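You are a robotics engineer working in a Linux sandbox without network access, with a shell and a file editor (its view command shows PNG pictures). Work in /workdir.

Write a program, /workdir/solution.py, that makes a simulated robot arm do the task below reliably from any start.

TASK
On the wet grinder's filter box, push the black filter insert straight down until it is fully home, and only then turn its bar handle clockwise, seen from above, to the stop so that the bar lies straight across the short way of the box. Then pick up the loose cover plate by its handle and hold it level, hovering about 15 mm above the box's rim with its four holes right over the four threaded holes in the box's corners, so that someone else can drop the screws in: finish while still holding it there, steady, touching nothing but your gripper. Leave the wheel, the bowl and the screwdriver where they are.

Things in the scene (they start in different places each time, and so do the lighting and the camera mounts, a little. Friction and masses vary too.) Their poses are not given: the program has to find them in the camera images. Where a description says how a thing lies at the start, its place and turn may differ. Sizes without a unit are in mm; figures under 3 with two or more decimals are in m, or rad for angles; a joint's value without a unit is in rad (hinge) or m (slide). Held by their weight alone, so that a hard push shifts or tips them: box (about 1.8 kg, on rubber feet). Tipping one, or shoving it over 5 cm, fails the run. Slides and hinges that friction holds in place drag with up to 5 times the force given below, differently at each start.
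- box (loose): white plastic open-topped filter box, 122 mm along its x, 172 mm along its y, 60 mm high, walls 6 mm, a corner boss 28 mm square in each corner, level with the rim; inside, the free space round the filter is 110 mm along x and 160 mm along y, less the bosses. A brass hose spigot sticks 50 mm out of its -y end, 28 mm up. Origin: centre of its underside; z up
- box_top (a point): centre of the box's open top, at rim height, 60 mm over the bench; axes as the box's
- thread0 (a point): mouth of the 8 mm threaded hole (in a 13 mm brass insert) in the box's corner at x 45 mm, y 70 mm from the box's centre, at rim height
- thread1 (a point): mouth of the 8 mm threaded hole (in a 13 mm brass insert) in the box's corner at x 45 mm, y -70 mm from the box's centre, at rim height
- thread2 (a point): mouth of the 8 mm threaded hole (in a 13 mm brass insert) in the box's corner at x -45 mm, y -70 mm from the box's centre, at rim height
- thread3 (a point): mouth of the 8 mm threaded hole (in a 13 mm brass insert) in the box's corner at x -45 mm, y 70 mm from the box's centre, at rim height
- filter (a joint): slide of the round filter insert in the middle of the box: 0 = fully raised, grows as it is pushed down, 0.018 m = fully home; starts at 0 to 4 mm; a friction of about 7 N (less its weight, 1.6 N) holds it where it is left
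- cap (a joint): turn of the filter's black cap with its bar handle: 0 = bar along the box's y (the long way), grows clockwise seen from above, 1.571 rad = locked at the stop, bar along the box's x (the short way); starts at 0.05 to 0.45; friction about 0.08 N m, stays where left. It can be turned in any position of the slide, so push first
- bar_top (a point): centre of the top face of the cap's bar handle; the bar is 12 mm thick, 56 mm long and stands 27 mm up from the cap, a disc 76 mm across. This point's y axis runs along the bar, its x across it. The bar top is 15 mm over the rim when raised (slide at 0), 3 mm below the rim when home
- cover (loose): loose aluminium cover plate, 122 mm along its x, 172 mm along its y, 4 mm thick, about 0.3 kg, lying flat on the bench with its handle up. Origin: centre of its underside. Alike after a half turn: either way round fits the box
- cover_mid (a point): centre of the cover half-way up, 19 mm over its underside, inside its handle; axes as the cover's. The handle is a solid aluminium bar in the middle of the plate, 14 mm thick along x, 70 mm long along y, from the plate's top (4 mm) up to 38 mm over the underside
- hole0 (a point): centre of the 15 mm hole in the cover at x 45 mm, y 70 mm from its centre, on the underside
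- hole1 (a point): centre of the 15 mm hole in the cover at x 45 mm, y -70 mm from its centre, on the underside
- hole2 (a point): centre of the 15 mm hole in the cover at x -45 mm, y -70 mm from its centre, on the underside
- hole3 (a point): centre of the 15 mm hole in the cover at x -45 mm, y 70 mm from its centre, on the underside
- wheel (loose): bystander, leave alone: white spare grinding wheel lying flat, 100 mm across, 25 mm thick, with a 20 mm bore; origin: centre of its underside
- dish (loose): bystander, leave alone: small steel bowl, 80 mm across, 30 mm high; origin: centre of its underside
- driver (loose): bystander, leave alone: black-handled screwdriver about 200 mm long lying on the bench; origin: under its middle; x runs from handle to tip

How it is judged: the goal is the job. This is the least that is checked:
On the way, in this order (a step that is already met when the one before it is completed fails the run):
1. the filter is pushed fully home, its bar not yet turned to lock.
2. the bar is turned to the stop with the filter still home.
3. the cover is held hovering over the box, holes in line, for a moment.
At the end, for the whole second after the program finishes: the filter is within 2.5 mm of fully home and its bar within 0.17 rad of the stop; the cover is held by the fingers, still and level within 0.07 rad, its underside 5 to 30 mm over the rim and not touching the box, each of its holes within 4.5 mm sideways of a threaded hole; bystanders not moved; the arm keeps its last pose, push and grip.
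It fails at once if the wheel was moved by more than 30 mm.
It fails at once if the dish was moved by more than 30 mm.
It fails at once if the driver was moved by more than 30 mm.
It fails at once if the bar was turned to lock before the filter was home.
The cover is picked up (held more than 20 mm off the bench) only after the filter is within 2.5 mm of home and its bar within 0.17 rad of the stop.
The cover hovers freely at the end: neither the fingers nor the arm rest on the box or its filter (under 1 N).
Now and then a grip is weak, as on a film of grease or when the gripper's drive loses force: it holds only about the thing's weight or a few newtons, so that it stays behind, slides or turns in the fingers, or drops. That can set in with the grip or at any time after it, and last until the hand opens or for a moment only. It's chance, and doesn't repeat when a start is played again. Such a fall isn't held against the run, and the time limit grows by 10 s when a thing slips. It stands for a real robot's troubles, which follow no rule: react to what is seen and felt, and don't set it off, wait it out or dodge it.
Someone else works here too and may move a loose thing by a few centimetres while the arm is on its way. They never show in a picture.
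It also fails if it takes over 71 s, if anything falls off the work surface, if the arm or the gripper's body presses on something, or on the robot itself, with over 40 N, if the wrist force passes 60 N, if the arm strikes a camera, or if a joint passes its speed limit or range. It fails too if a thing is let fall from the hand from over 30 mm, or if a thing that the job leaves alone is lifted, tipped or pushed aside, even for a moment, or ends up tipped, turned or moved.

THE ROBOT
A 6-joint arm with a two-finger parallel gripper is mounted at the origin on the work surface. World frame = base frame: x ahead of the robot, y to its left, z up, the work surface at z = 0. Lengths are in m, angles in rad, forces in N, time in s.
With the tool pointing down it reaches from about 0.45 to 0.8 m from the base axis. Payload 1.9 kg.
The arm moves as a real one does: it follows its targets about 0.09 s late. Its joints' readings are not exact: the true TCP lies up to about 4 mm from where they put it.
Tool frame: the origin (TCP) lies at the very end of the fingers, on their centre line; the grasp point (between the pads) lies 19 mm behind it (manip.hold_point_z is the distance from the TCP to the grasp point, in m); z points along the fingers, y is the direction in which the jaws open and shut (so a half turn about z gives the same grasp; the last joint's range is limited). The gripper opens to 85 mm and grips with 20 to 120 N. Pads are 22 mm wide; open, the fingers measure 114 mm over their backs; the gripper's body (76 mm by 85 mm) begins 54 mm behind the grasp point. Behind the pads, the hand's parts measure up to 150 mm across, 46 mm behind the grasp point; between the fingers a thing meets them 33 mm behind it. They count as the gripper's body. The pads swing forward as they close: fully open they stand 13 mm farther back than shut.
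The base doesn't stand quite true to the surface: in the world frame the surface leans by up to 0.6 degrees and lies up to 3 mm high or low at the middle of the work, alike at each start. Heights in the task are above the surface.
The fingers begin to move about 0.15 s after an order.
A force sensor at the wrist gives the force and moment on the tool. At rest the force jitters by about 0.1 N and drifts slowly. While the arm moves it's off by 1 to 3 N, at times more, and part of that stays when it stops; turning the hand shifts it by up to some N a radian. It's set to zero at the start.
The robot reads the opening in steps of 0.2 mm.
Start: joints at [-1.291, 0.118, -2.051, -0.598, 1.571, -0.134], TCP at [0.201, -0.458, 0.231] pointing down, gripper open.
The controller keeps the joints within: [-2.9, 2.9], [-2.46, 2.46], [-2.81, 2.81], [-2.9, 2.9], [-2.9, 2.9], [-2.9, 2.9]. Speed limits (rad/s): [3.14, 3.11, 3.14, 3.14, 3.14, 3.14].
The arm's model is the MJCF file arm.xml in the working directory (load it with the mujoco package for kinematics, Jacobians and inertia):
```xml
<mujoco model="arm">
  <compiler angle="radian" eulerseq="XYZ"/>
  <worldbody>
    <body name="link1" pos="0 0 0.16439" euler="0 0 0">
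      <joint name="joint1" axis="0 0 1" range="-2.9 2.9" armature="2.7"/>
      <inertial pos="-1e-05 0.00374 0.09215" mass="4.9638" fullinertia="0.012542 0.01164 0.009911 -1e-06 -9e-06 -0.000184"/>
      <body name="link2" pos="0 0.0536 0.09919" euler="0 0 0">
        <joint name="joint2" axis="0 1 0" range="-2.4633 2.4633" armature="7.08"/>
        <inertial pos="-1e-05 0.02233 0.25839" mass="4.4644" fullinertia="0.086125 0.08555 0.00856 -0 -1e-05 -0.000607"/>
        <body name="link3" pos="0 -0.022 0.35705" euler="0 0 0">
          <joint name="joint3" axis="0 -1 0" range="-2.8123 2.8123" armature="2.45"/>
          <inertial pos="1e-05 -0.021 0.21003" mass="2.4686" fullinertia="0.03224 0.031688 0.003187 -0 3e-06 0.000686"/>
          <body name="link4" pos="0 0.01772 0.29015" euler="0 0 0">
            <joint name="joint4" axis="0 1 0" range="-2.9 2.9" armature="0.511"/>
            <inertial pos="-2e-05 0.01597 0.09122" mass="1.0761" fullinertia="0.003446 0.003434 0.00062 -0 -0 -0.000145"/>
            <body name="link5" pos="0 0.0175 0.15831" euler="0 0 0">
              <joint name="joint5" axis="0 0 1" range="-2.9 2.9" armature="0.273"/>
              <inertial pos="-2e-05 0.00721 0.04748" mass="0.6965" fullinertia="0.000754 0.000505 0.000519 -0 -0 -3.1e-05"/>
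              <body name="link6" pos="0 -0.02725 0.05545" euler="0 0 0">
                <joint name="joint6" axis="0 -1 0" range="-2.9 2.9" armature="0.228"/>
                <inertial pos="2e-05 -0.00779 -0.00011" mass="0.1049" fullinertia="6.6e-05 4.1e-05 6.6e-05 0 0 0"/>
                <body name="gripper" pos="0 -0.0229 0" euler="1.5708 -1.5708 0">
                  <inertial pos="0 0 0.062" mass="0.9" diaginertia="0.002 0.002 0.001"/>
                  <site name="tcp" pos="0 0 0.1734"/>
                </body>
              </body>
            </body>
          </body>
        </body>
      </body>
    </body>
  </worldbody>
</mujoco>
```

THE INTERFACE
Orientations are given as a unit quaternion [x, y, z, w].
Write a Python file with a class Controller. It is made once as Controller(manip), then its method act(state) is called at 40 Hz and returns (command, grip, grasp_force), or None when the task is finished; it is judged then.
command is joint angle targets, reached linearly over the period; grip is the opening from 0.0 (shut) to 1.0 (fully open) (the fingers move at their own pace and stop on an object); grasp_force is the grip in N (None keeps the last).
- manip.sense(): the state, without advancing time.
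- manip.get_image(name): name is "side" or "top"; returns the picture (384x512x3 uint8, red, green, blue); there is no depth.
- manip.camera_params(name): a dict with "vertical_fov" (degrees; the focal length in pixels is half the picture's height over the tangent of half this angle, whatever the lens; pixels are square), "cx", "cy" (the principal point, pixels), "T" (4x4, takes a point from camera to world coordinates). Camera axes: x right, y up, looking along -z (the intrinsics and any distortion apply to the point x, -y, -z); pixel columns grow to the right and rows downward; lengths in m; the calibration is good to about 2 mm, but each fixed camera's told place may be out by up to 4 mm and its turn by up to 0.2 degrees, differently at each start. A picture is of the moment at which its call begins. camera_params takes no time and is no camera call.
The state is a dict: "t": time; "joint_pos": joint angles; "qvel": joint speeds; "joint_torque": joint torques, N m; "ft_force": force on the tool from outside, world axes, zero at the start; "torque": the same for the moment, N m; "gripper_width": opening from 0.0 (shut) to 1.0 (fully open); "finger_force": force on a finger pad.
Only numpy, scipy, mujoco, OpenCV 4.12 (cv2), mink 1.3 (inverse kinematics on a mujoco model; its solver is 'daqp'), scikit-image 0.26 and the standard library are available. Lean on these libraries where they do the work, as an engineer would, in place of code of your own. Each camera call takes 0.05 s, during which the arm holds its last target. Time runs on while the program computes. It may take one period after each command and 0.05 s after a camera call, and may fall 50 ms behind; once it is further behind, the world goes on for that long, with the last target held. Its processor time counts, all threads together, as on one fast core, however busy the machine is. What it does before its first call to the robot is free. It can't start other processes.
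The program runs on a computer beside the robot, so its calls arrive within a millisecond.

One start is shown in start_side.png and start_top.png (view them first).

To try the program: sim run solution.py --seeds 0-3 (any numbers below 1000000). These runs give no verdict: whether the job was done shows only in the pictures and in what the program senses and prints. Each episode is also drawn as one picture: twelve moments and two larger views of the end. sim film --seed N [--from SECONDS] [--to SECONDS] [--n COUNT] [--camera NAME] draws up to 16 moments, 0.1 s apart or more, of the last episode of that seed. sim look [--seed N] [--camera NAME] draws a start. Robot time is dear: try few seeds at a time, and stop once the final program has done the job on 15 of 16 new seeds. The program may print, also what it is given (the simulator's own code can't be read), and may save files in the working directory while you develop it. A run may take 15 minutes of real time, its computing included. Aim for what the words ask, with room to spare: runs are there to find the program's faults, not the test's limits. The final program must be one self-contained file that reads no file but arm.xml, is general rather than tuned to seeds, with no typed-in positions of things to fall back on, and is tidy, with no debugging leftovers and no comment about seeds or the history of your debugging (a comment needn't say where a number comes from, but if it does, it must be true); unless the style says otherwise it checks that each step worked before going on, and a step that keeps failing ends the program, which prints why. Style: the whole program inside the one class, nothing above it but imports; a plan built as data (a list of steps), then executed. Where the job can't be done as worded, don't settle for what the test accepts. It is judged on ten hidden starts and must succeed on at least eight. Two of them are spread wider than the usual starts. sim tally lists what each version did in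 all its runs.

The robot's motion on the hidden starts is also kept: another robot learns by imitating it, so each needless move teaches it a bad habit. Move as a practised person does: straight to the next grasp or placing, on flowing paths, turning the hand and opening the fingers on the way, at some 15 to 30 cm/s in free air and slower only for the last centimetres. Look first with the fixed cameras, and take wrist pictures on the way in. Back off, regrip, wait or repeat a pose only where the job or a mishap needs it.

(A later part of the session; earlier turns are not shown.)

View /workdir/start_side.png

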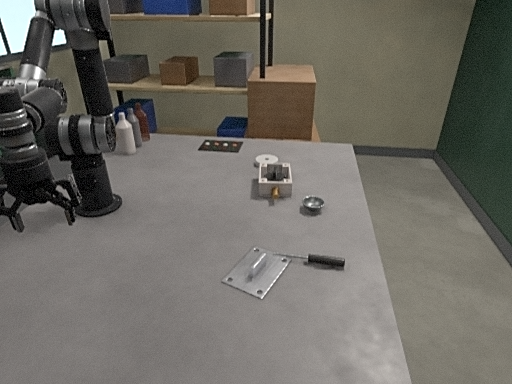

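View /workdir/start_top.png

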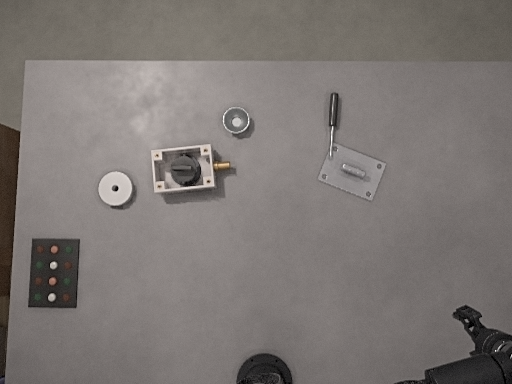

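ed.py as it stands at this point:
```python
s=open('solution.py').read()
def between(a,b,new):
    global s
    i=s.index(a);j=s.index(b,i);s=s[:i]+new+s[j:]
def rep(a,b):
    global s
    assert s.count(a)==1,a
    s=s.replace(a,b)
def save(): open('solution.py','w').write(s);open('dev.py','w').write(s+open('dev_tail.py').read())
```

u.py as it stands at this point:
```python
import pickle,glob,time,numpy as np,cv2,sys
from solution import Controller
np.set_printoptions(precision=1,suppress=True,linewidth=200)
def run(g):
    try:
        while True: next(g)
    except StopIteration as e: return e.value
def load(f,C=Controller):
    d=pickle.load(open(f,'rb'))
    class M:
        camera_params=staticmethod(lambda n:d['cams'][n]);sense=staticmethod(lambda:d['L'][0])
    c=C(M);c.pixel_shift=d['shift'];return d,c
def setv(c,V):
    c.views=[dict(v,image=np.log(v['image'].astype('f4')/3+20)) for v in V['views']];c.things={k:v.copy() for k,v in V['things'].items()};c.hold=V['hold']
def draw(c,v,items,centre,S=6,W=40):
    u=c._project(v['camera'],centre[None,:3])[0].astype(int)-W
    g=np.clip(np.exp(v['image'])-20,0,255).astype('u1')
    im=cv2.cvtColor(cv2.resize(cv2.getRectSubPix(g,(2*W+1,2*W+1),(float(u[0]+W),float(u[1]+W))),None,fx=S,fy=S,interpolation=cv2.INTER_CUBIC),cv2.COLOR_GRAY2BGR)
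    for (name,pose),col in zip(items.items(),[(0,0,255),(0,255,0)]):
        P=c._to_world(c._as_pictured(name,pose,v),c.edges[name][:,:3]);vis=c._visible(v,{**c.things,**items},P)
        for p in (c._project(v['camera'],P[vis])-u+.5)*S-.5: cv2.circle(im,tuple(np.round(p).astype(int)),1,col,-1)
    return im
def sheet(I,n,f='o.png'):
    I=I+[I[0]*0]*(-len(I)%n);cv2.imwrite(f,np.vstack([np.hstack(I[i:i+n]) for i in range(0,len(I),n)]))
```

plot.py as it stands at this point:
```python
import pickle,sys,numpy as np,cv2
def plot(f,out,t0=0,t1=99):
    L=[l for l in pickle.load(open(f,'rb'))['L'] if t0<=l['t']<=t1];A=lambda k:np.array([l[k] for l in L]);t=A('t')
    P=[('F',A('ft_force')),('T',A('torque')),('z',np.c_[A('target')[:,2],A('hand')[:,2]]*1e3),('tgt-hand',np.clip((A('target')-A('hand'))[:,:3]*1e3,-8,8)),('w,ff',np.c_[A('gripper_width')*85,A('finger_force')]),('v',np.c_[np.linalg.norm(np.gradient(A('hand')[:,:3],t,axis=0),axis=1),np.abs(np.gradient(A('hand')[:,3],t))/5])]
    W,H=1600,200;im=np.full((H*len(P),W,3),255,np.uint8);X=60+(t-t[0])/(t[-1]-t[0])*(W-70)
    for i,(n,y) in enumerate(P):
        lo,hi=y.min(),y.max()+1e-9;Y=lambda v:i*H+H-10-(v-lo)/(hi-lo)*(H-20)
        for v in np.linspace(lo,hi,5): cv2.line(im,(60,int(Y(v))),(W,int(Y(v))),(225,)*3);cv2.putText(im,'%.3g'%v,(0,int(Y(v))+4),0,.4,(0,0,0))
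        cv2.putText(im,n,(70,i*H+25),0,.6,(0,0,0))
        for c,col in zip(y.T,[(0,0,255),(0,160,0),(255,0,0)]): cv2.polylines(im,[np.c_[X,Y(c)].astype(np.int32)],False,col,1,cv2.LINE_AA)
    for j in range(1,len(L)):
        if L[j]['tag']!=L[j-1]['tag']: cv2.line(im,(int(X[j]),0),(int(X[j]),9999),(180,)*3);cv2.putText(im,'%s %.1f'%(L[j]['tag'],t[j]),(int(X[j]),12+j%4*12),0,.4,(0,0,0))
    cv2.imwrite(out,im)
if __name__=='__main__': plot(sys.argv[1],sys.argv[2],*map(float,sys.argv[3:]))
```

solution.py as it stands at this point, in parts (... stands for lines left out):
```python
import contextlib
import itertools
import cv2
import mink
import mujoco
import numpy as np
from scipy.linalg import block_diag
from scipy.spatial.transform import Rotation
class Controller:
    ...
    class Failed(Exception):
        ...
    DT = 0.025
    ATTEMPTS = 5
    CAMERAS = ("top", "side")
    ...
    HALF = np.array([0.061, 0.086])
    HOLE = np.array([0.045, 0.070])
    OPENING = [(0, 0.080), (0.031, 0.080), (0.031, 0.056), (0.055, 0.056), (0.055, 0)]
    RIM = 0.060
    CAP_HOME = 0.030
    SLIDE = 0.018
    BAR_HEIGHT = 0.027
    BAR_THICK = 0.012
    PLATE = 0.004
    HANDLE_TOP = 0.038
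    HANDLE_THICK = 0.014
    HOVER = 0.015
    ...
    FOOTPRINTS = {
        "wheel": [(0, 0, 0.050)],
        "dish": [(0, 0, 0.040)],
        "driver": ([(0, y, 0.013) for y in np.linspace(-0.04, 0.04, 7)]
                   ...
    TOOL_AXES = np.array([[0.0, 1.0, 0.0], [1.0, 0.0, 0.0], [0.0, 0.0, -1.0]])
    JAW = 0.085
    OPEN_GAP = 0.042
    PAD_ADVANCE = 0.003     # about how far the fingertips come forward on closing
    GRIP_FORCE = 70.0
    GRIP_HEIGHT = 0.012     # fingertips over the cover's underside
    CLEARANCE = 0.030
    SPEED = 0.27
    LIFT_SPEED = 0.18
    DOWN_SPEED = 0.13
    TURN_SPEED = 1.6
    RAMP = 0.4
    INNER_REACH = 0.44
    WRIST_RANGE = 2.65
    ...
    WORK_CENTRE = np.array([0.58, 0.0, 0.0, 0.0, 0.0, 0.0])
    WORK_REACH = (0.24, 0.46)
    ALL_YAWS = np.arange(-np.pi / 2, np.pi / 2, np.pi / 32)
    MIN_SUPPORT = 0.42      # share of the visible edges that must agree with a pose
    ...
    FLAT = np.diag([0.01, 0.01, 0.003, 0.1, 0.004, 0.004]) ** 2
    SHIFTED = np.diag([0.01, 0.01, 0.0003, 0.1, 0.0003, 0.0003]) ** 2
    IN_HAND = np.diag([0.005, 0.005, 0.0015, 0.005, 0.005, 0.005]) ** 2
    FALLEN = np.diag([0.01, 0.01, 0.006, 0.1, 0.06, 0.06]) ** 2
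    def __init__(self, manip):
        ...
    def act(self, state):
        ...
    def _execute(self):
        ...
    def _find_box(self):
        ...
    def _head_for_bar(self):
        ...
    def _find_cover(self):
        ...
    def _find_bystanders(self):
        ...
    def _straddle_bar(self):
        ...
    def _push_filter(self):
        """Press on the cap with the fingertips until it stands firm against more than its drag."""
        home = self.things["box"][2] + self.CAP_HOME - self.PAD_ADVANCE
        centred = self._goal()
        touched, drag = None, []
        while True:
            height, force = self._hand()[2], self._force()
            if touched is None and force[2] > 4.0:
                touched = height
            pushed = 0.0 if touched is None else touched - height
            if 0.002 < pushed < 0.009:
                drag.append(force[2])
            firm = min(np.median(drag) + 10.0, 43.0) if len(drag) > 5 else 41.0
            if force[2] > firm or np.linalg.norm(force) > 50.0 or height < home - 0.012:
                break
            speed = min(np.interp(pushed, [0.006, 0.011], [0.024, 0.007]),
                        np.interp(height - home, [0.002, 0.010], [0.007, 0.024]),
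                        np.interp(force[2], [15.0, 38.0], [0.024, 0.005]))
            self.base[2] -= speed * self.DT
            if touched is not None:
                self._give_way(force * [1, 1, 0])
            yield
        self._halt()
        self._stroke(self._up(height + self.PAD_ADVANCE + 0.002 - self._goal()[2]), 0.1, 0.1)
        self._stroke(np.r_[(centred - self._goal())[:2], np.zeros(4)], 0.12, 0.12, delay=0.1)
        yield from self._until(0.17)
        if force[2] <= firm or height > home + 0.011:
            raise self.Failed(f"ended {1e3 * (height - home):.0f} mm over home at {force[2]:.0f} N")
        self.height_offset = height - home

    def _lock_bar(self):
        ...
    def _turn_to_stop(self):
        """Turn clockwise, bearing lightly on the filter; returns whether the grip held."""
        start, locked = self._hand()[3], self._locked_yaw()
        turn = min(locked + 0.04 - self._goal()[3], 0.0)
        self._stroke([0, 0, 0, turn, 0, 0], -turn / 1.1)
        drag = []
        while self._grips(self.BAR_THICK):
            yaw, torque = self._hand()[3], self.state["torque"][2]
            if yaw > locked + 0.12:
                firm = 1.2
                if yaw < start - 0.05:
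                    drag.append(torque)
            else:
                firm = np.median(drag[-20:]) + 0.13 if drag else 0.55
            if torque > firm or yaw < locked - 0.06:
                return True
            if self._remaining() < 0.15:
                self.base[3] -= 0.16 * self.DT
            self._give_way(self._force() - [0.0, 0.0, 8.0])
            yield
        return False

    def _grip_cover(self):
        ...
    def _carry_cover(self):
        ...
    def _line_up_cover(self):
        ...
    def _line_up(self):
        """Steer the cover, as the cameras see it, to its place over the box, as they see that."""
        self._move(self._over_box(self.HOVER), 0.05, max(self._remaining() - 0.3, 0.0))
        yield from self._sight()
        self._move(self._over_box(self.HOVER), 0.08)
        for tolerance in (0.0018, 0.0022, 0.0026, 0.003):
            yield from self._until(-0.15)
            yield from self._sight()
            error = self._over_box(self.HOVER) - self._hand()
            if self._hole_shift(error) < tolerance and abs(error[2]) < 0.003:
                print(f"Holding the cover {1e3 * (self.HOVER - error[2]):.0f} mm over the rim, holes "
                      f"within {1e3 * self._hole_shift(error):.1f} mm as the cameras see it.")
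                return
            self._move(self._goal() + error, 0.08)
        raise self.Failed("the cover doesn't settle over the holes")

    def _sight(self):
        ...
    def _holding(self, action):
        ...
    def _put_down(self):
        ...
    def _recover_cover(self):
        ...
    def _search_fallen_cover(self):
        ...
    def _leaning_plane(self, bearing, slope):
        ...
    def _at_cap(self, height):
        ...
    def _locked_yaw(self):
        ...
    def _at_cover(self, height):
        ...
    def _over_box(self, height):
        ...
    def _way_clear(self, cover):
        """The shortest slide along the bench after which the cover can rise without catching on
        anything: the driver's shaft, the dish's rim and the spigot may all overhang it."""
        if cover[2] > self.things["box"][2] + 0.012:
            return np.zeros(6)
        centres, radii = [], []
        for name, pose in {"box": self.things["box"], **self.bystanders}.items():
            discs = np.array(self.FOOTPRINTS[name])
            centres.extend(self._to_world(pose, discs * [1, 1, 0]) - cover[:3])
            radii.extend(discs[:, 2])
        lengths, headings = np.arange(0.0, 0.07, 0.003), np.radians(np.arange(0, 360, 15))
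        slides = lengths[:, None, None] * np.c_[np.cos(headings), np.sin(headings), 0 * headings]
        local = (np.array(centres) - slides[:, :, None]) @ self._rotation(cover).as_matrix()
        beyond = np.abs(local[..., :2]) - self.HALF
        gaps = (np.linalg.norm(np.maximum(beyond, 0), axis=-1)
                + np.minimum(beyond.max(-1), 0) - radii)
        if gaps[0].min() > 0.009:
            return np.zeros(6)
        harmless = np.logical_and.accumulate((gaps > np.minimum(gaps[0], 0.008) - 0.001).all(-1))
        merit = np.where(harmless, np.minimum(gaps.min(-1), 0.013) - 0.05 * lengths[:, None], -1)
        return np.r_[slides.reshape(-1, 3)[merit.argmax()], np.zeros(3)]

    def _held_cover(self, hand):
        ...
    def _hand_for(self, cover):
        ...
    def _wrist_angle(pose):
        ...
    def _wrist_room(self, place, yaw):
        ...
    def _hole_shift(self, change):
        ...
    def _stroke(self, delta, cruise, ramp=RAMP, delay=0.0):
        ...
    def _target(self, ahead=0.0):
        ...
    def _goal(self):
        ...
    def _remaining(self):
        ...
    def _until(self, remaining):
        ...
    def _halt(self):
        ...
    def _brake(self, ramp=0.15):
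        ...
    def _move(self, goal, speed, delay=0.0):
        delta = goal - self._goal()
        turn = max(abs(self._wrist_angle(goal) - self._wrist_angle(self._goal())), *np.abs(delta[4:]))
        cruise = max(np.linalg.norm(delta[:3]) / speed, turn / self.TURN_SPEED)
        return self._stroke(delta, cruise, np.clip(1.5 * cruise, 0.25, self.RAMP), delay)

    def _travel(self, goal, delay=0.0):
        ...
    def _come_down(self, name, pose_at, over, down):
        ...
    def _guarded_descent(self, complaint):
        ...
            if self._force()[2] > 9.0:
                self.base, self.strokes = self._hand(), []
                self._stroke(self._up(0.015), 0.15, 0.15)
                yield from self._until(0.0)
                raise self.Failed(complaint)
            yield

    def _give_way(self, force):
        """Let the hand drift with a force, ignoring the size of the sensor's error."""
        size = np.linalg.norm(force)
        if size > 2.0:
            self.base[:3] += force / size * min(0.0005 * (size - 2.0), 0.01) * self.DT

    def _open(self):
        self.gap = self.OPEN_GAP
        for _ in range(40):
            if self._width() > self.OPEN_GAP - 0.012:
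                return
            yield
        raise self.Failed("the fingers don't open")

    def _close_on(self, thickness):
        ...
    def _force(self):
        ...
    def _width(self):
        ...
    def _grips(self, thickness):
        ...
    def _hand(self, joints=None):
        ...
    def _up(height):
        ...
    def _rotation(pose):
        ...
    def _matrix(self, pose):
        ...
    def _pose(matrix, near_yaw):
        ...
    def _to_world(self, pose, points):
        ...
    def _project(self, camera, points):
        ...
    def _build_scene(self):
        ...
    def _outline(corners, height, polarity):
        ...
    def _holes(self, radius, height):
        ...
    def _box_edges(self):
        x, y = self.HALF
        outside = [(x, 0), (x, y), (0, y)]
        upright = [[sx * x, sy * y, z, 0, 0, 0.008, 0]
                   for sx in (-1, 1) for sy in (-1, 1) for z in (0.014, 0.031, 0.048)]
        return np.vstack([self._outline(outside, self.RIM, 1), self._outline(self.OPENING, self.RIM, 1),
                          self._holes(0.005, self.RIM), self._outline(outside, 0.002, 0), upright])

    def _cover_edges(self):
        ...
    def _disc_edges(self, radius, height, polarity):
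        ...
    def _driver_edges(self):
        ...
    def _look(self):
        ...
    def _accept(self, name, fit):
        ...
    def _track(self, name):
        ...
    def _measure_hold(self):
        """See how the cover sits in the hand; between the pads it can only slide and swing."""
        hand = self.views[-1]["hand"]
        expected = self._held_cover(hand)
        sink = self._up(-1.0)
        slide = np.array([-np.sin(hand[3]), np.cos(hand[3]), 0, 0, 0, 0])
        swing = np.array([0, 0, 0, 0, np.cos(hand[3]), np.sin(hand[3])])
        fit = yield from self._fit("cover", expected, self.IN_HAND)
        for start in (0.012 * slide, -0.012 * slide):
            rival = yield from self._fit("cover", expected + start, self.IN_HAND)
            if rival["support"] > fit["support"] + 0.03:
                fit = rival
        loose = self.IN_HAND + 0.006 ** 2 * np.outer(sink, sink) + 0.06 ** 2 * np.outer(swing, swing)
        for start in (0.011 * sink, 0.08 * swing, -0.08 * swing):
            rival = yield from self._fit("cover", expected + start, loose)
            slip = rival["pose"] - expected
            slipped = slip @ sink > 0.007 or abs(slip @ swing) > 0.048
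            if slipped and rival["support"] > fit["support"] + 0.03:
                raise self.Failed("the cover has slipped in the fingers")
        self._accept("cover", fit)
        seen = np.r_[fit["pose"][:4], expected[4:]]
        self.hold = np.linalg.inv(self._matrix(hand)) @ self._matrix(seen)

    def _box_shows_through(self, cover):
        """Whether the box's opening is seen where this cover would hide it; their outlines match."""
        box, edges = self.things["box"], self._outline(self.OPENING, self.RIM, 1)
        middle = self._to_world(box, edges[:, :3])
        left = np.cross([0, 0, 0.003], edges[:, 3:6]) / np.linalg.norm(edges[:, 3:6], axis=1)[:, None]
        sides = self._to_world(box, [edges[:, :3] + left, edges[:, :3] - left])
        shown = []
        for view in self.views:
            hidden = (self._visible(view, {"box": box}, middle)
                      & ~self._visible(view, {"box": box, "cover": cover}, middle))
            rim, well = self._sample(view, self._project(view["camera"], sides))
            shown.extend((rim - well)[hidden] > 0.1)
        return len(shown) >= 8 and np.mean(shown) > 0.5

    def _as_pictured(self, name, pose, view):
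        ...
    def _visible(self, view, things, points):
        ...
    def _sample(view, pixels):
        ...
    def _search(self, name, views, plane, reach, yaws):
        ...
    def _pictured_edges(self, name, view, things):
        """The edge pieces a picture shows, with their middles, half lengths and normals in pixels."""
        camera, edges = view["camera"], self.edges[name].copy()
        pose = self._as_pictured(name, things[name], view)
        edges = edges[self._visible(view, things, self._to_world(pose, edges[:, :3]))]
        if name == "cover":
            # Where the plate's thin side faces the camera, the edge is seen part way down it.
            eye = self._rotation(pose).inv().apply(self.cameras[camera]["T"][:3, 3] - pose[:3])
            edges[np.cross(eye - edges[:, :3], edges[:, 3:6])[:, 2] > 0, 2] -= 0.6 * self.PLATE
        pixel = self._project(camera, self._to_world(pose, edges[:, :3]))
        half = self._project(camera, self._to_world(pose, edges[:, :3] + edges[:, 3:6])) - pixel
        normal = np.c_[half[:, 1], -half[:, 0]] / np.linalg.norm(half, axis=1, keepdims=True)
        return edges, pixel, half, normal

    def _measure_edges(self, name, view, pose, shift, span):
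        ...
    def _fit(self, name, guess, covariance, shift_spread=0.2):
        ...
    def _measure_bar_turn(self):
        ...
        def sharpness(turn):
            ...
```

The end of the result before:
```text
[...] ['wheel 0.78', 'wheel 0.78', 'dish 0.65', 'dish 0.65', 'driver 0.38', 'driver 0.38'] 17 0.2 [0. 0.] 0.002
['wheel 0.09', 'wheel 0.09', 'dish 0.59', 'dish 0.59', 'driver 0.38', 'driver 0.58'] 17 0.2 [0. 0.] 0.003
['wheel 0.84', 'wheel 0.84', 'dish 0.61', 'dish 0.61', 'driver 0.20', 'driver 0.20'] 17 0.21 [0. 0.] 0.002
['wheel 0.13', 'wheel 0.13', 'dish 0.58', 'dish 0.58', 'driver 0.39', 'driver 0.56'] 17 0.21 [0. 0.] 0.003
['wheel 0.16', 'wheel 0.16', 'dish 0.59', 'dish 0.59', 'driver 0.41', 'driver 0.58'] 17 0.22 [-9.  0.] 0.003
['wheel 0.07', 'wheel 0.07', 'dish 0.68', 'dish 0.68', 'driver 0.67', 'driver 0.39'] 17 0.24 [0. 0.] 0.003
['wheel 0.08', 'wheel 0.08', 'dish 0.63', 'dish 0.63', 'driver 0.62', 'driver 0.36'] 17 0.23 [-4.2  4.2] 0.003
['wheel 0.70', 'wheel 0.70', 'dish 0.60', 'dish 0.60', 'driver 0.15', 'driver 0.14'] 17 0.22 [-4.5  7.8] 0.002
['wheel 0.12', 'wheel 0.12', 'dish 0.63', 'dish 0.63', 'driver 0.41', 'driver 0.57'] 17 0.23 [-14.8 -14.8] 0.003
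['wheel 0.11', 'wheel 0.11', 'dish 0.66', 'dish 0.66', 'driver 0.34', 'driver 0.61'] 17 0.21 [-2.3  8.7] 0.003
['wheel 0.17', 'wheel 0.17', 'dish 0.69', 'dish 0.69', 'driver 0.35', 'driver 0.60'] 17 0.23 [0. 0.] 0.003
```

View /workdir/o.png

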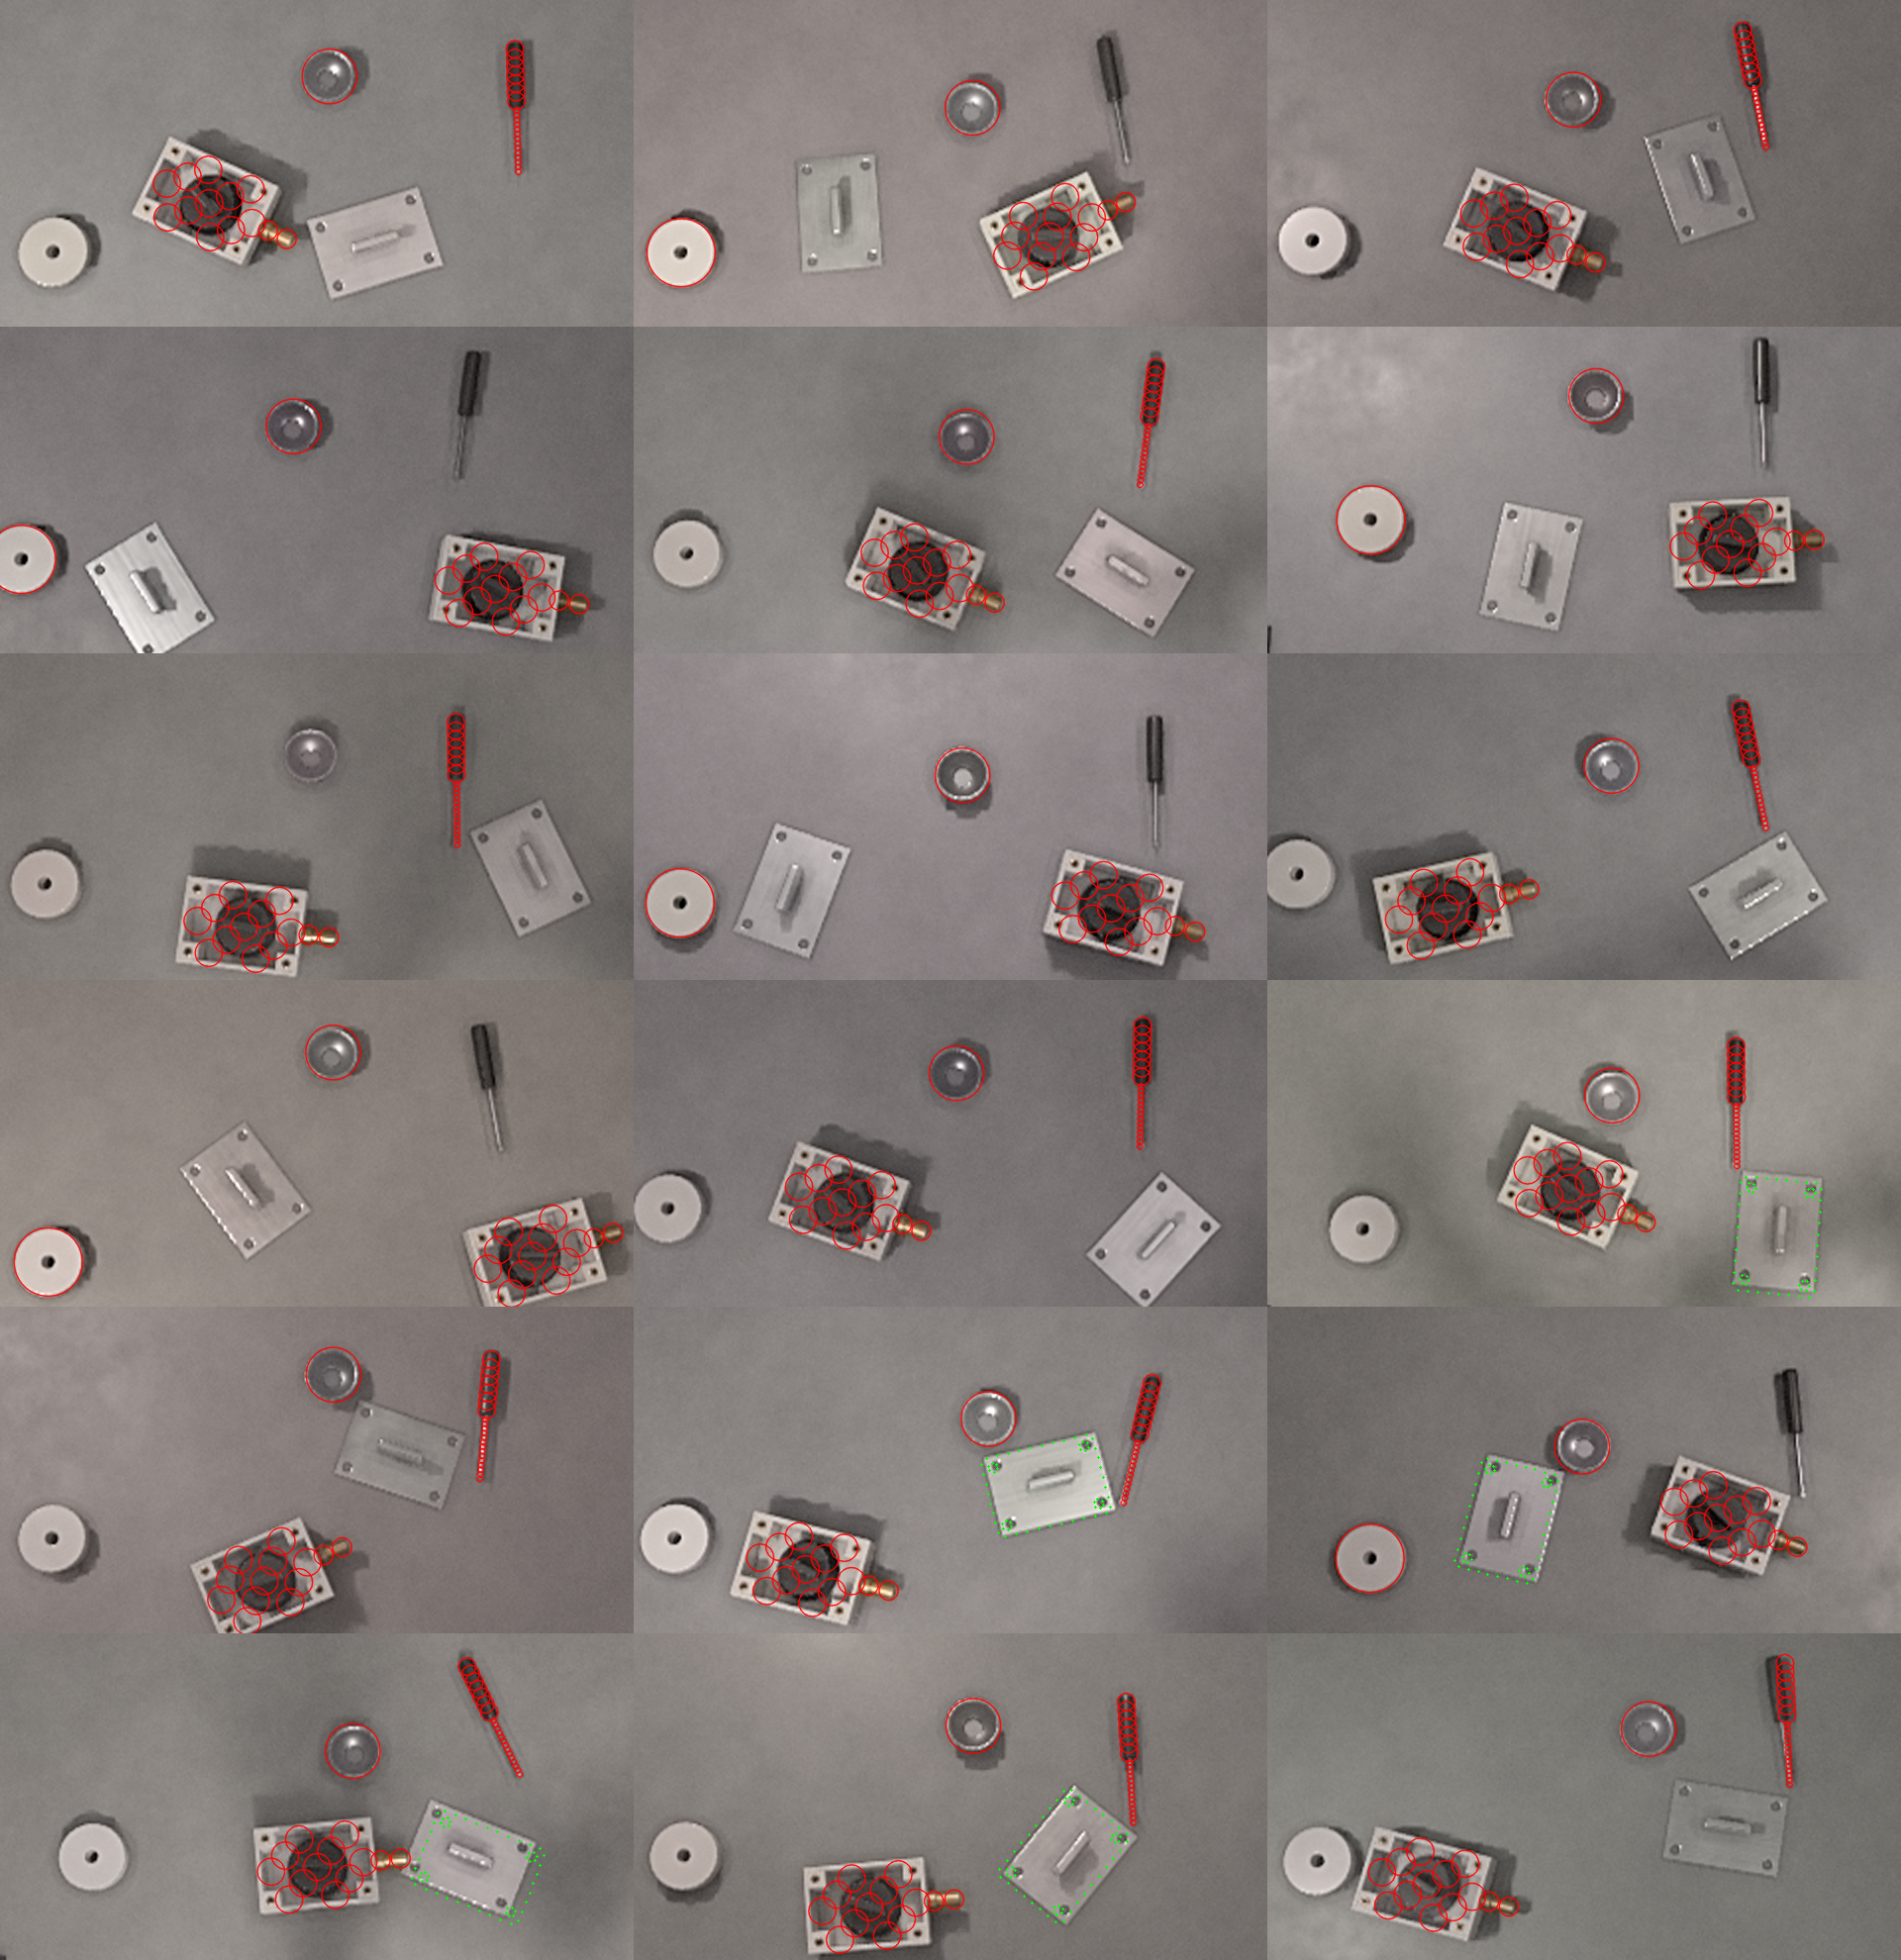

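```bash
cd /workdir; python - <<'E'
from ed import *
rep('gaps[0].min() > 0.009','gaps[0].min() > 0.012');rep('gaps.min(-1), 0.013)','gaps.min(-1), 0.016)')
rep('''                print(f"Holding the cover {1e3 * (self.HOVER - error[2]):.0f} mm over the rim, holes "
                      f"within {''','''                print(f"Holding the cover {1e3 * (self.HOVER - error[2]):.0f} mm over the rim, "
                      f"holes within {''')
rep('''        turn = max(abs(self._wrist_angle(goal) - self._wrist_angle(self._goal())), *np.abs(delta[4:]))
''','''        turn = np.abs([self._wrist_angle(goal) - self._wrist_angle(self._goal()), *delta[4:]]).max()
''')
rep('''        return np.vstack([self._outline(outside, self.RIM, 1), self._outline(self.OPENING, self.RIM, 1),
                          self._holes(0.005, self.RIM), self._outline(outside, 0.002, 0), upright])''','''        return np.vstack([self._outline(outside, self.RIM, 1), self._outline(outside, 0.002, 0),
                          self._outline(self.OPENING, self.RIM, 1), self._holes(0.005, self.RIM),
                          upright])''')
rep('''        loose = self.IN_HAND + 0.006 ** 2 * np.outer(sink, sink) + 0.06 ** 2 * np.outer(swing, swing)
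''','''        play = np.array([0.006 * sink, 0.06 * swing])
        loose = self.IN_HAND + play.T @ play
''')
rep("Whether the box's opening is seen where this cover would hide it; their outlines match.","Whether the box's opening is seen where a cover at this pose would hide it.")
rep('''        left = np.cross([0, 0, 0.003], edges[:, 3:6]) / np.linalg.norm(edges[:, 3:6], axis=1)[:, None]
''','''        left = np.cross([0, 0, 1], edges[:, 3:6])
        left *= 0.003 / np.linalg.norm(left, axis=1, keepdims=True)
''')
rep("The edge pieces a picture shows, with their middles, half lengths and normals in pixels.","The edge pieces a picture shows, and their middles, half lengths and normals in it.")
save()
E
awk 'length>100{print NR": "length}' solution.py
cat > summ.py <<'E'
import sys,re
for l in sys.stdin:
    if re.match(r'\s{7}\d+\.\d ',l):
        m=re.search(r'sup (\S+)',l)
        if m and float(m[1])>=.5: continue
    if 'drawn' in l or 'printed:' in l: continue
    print(l.rstrip().replace("(forces smoothed over 0.04 s; joint_speed as a share of its limit)",""))
E
for s in 113 121 145 156; do sim run dev.py --seeds $s | python summ.py; done; sim tally | tail -2
```

```text
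seed 113: ran (18.0 s)
  peaks : {'wrist_N': 30.84, 'joint_speed': 0.63}
    8.8 s: 'turn bar to lock' failed: the bar is 0.08 rad from the stop
    Holding the cover 14 mm over the rim, holes within 1.3 mm as the cameras see it.
       log 1799226917110646076 hoff 3.6 cpu max 0.039
1 run
seed 121: ran (20.85 s)
  peaks : {'wrist_N': 26.41, 'joint_speed': 0.5}; upsets: ['cover was moved 15 mm at 2.4 s']
    12.8 s: 'carry cover' failed: the grip on the cover gave way
    Holding the cover 14 mm over the rim, holes within 0.4 mm as the cameras see it.
       log 1799226937449428683 hoff 4.1 cpu max 0.040
1 run
seed 145: ran (19.17 s)
  peaks : {'wrist_N': 28.21, 'joint_speed': 0.37}
    9.2 s: 'turn bar to lock' failed: the bar is 0.10 rad from the stop
    Holding the cover 14 mm over the rim, holes within 1.2 mm as the cameras see it.
       log 1799226961988991720 hoff 5.0 cpu max 0.038
1 run
seed 156: ran (16.65 s)
  peaks : {'wrist_N': 25.44, 'joint_speed': 0.62}; upsets: ['cover was moved 20 mm at 9.3 s']
    Holding the cover 15 mm over the rim, holes within 0.5 mm as the cameras see it.
       log 1799226983484186590 hoff 3.0 cpu max 0.040
1 run
version 9, dev.py: 4 runs, on seeds 113,121,145,156; peak wrist force 31 N, highest fall 0 mm, largest shift of a thing to be left alone 0 mm
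The program as it stands hasn't run.
```

```bash
cd /workdir; python - <<'E'
from u import *
W,H=1500,220;fs=sorted(glob.glob('data/r_*'))+sorted(glob.glob('old/r_17992265*'))[:2]
im=np.full((H*len(fs),W,3),255,'u1')
for i,f in enumerate(fs):
    d,c=load(f);L=[l for l in d['L'] if l['tag']=='turn bar to lock'];b=d['V'][2]['things']['box'];t=np.array([l['t'] for l in L])
    yaw=np.array([l['hand'][3] for l in L]);rem=(yaw-b[3]+np.pi/2+.5)%np.pi-.5
    X=(t-t[0])*300
    for y,col in((np.array([l['torque'][2] for l in L]),(255,0,0)),(rem,(0,0,255)),(np.array([np.hypot(*l['ft_force'][:2]) for l in L])/20,(0,160,0))):
        cv2.polylines(im,[np.c_[X,i*H+H-50-y*200].astype(np.int32)[y<.85]],False,col,1,cv2.LINE_AA)
    for v in(0,.12,.5):cv2.line(im,(0,int(i*H+H-50-v*200)),(W,int(i*H+H-50-v*200)),(200,)*3)
cv2.imwrite('o.png',im)
E
```

View /workdir/o.png

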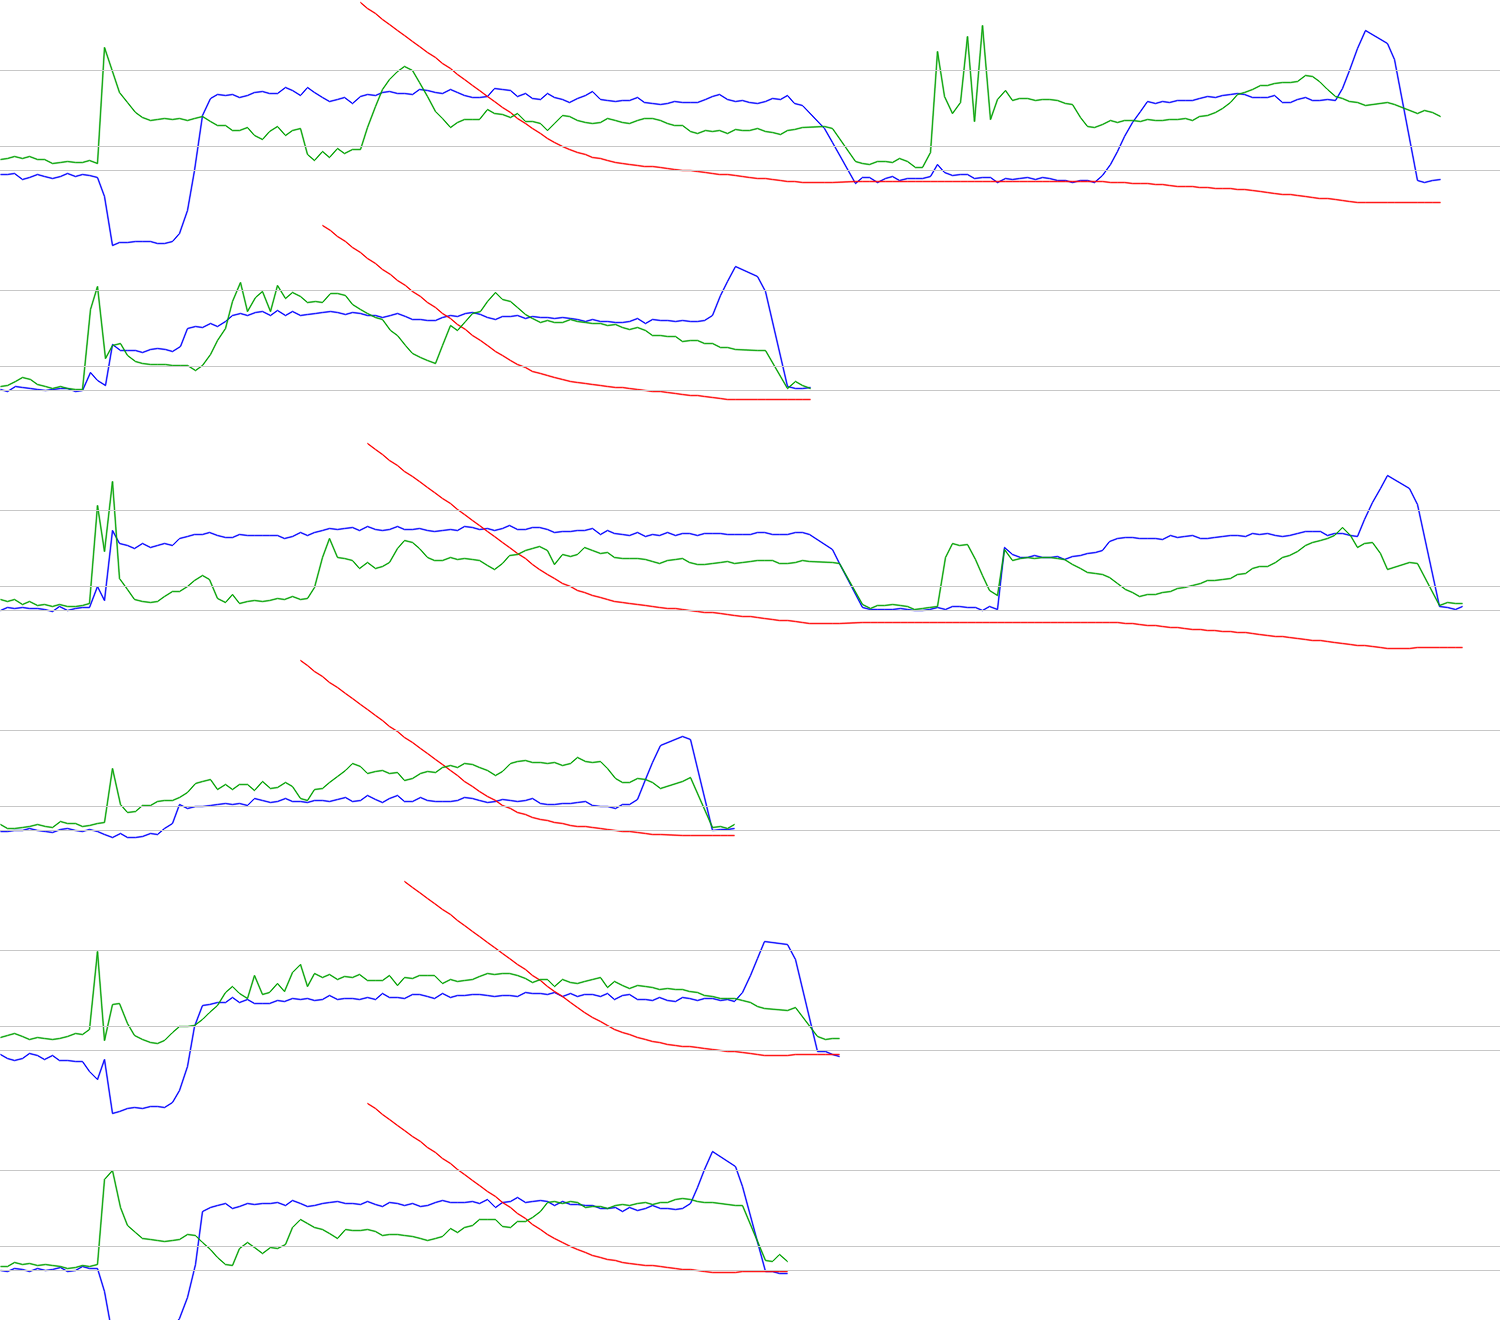

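```bash
cd /workdir; python - <<'E'
from ed import *
between('    def _give_way(self, force):','    def _open(self):','''    def _give_way(self):
        """Let the hand drift with a sideways force, so that it doesn't shove the box."""
        force = self._force()[:2]
        size = np.linalg.norm(force)
        if size > 1.5:
            self.base[:2] += force / size * min(0.0009 * (size - 1.5), 0.012) * self.DT

''')
rep('self._give_way(force * [1, 1, 0])','self._give_way()')
rep('''            self._give_way(self._force() - [0.0, 0.0, 8.0])
''','''            self.base[2] += np.clip(0.0005 * (self._force()[2] - 18.0), -0.008, 0.008) * self.DT
            self._give_way()
''')
rep('Turn clockwise, bearing lightly on the filter; returns whether the grip held.','Turn clockwise, bearing down so that the box stays put; returns whether the grip held.')
rep('-turn / 1.1)','-turn / 1.1, delay=0.2)')
rep('locked - 0.06','locked - 0.2')
save()
E
mv data/r_* old/; for s in 113 145; do sim run dev.py --seeds $s | grep -v "cover\|drawn"; done; python plot.py $(ls data/r_* | tail -1) pl.png 2 18
```

View /workdir/pl.png

```text
seed 113: ran (15.87 s)
  peaks (forces smoothed over 0.04 s; joint_speed as a share of its limit): {'wrist_N': 25.45, 'joint_speed': 0.63}
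  printed:
       0.7 find box box 531.7 79.4 0.2 97.3 1.1 -0.4 sup 0.72
       3.0 straddle bar box 531.8 79.2 0.1 97.4 1.1 -0.4 sup 0.69
       3.4 straddle bar box 531.8 79.3 0.1 98.9 1.1 -0.4 sup 0.69
       8.7 turn bar to lock box 530.7 79.8 0.1 104.2 1.1 -0.4 sup 0.61
       log 1799227035493052629 hoff 3.6 cpu max 0.041
1 run
seed 145: ran (18.55 s)
  peaks (forces smoothed over 0.04 s; joint_speed as a share of its limit): {'wrist_N': 24.86, 'joint_speed': 0.35}
  printed:
       0.7 find box box 503.7 269.8 0.5 -261.9 1.0 0.1 sup 0.64
       3.6 straddle bar box 503.7 270.0 0.5 -262.7 1.0 0.1 sup 0.63
       3.9 straddle bar box 503.6 269.8 0.5 -261.8 1.0 0.1 sup 0.62
       9.4 turn bar to lock box 504.0 271.9 0.5 -292.0 1.0 0.1 sup 0.58
       log 1799227054878063265 hoff 5.0 cpu max 0.042
1 run
```

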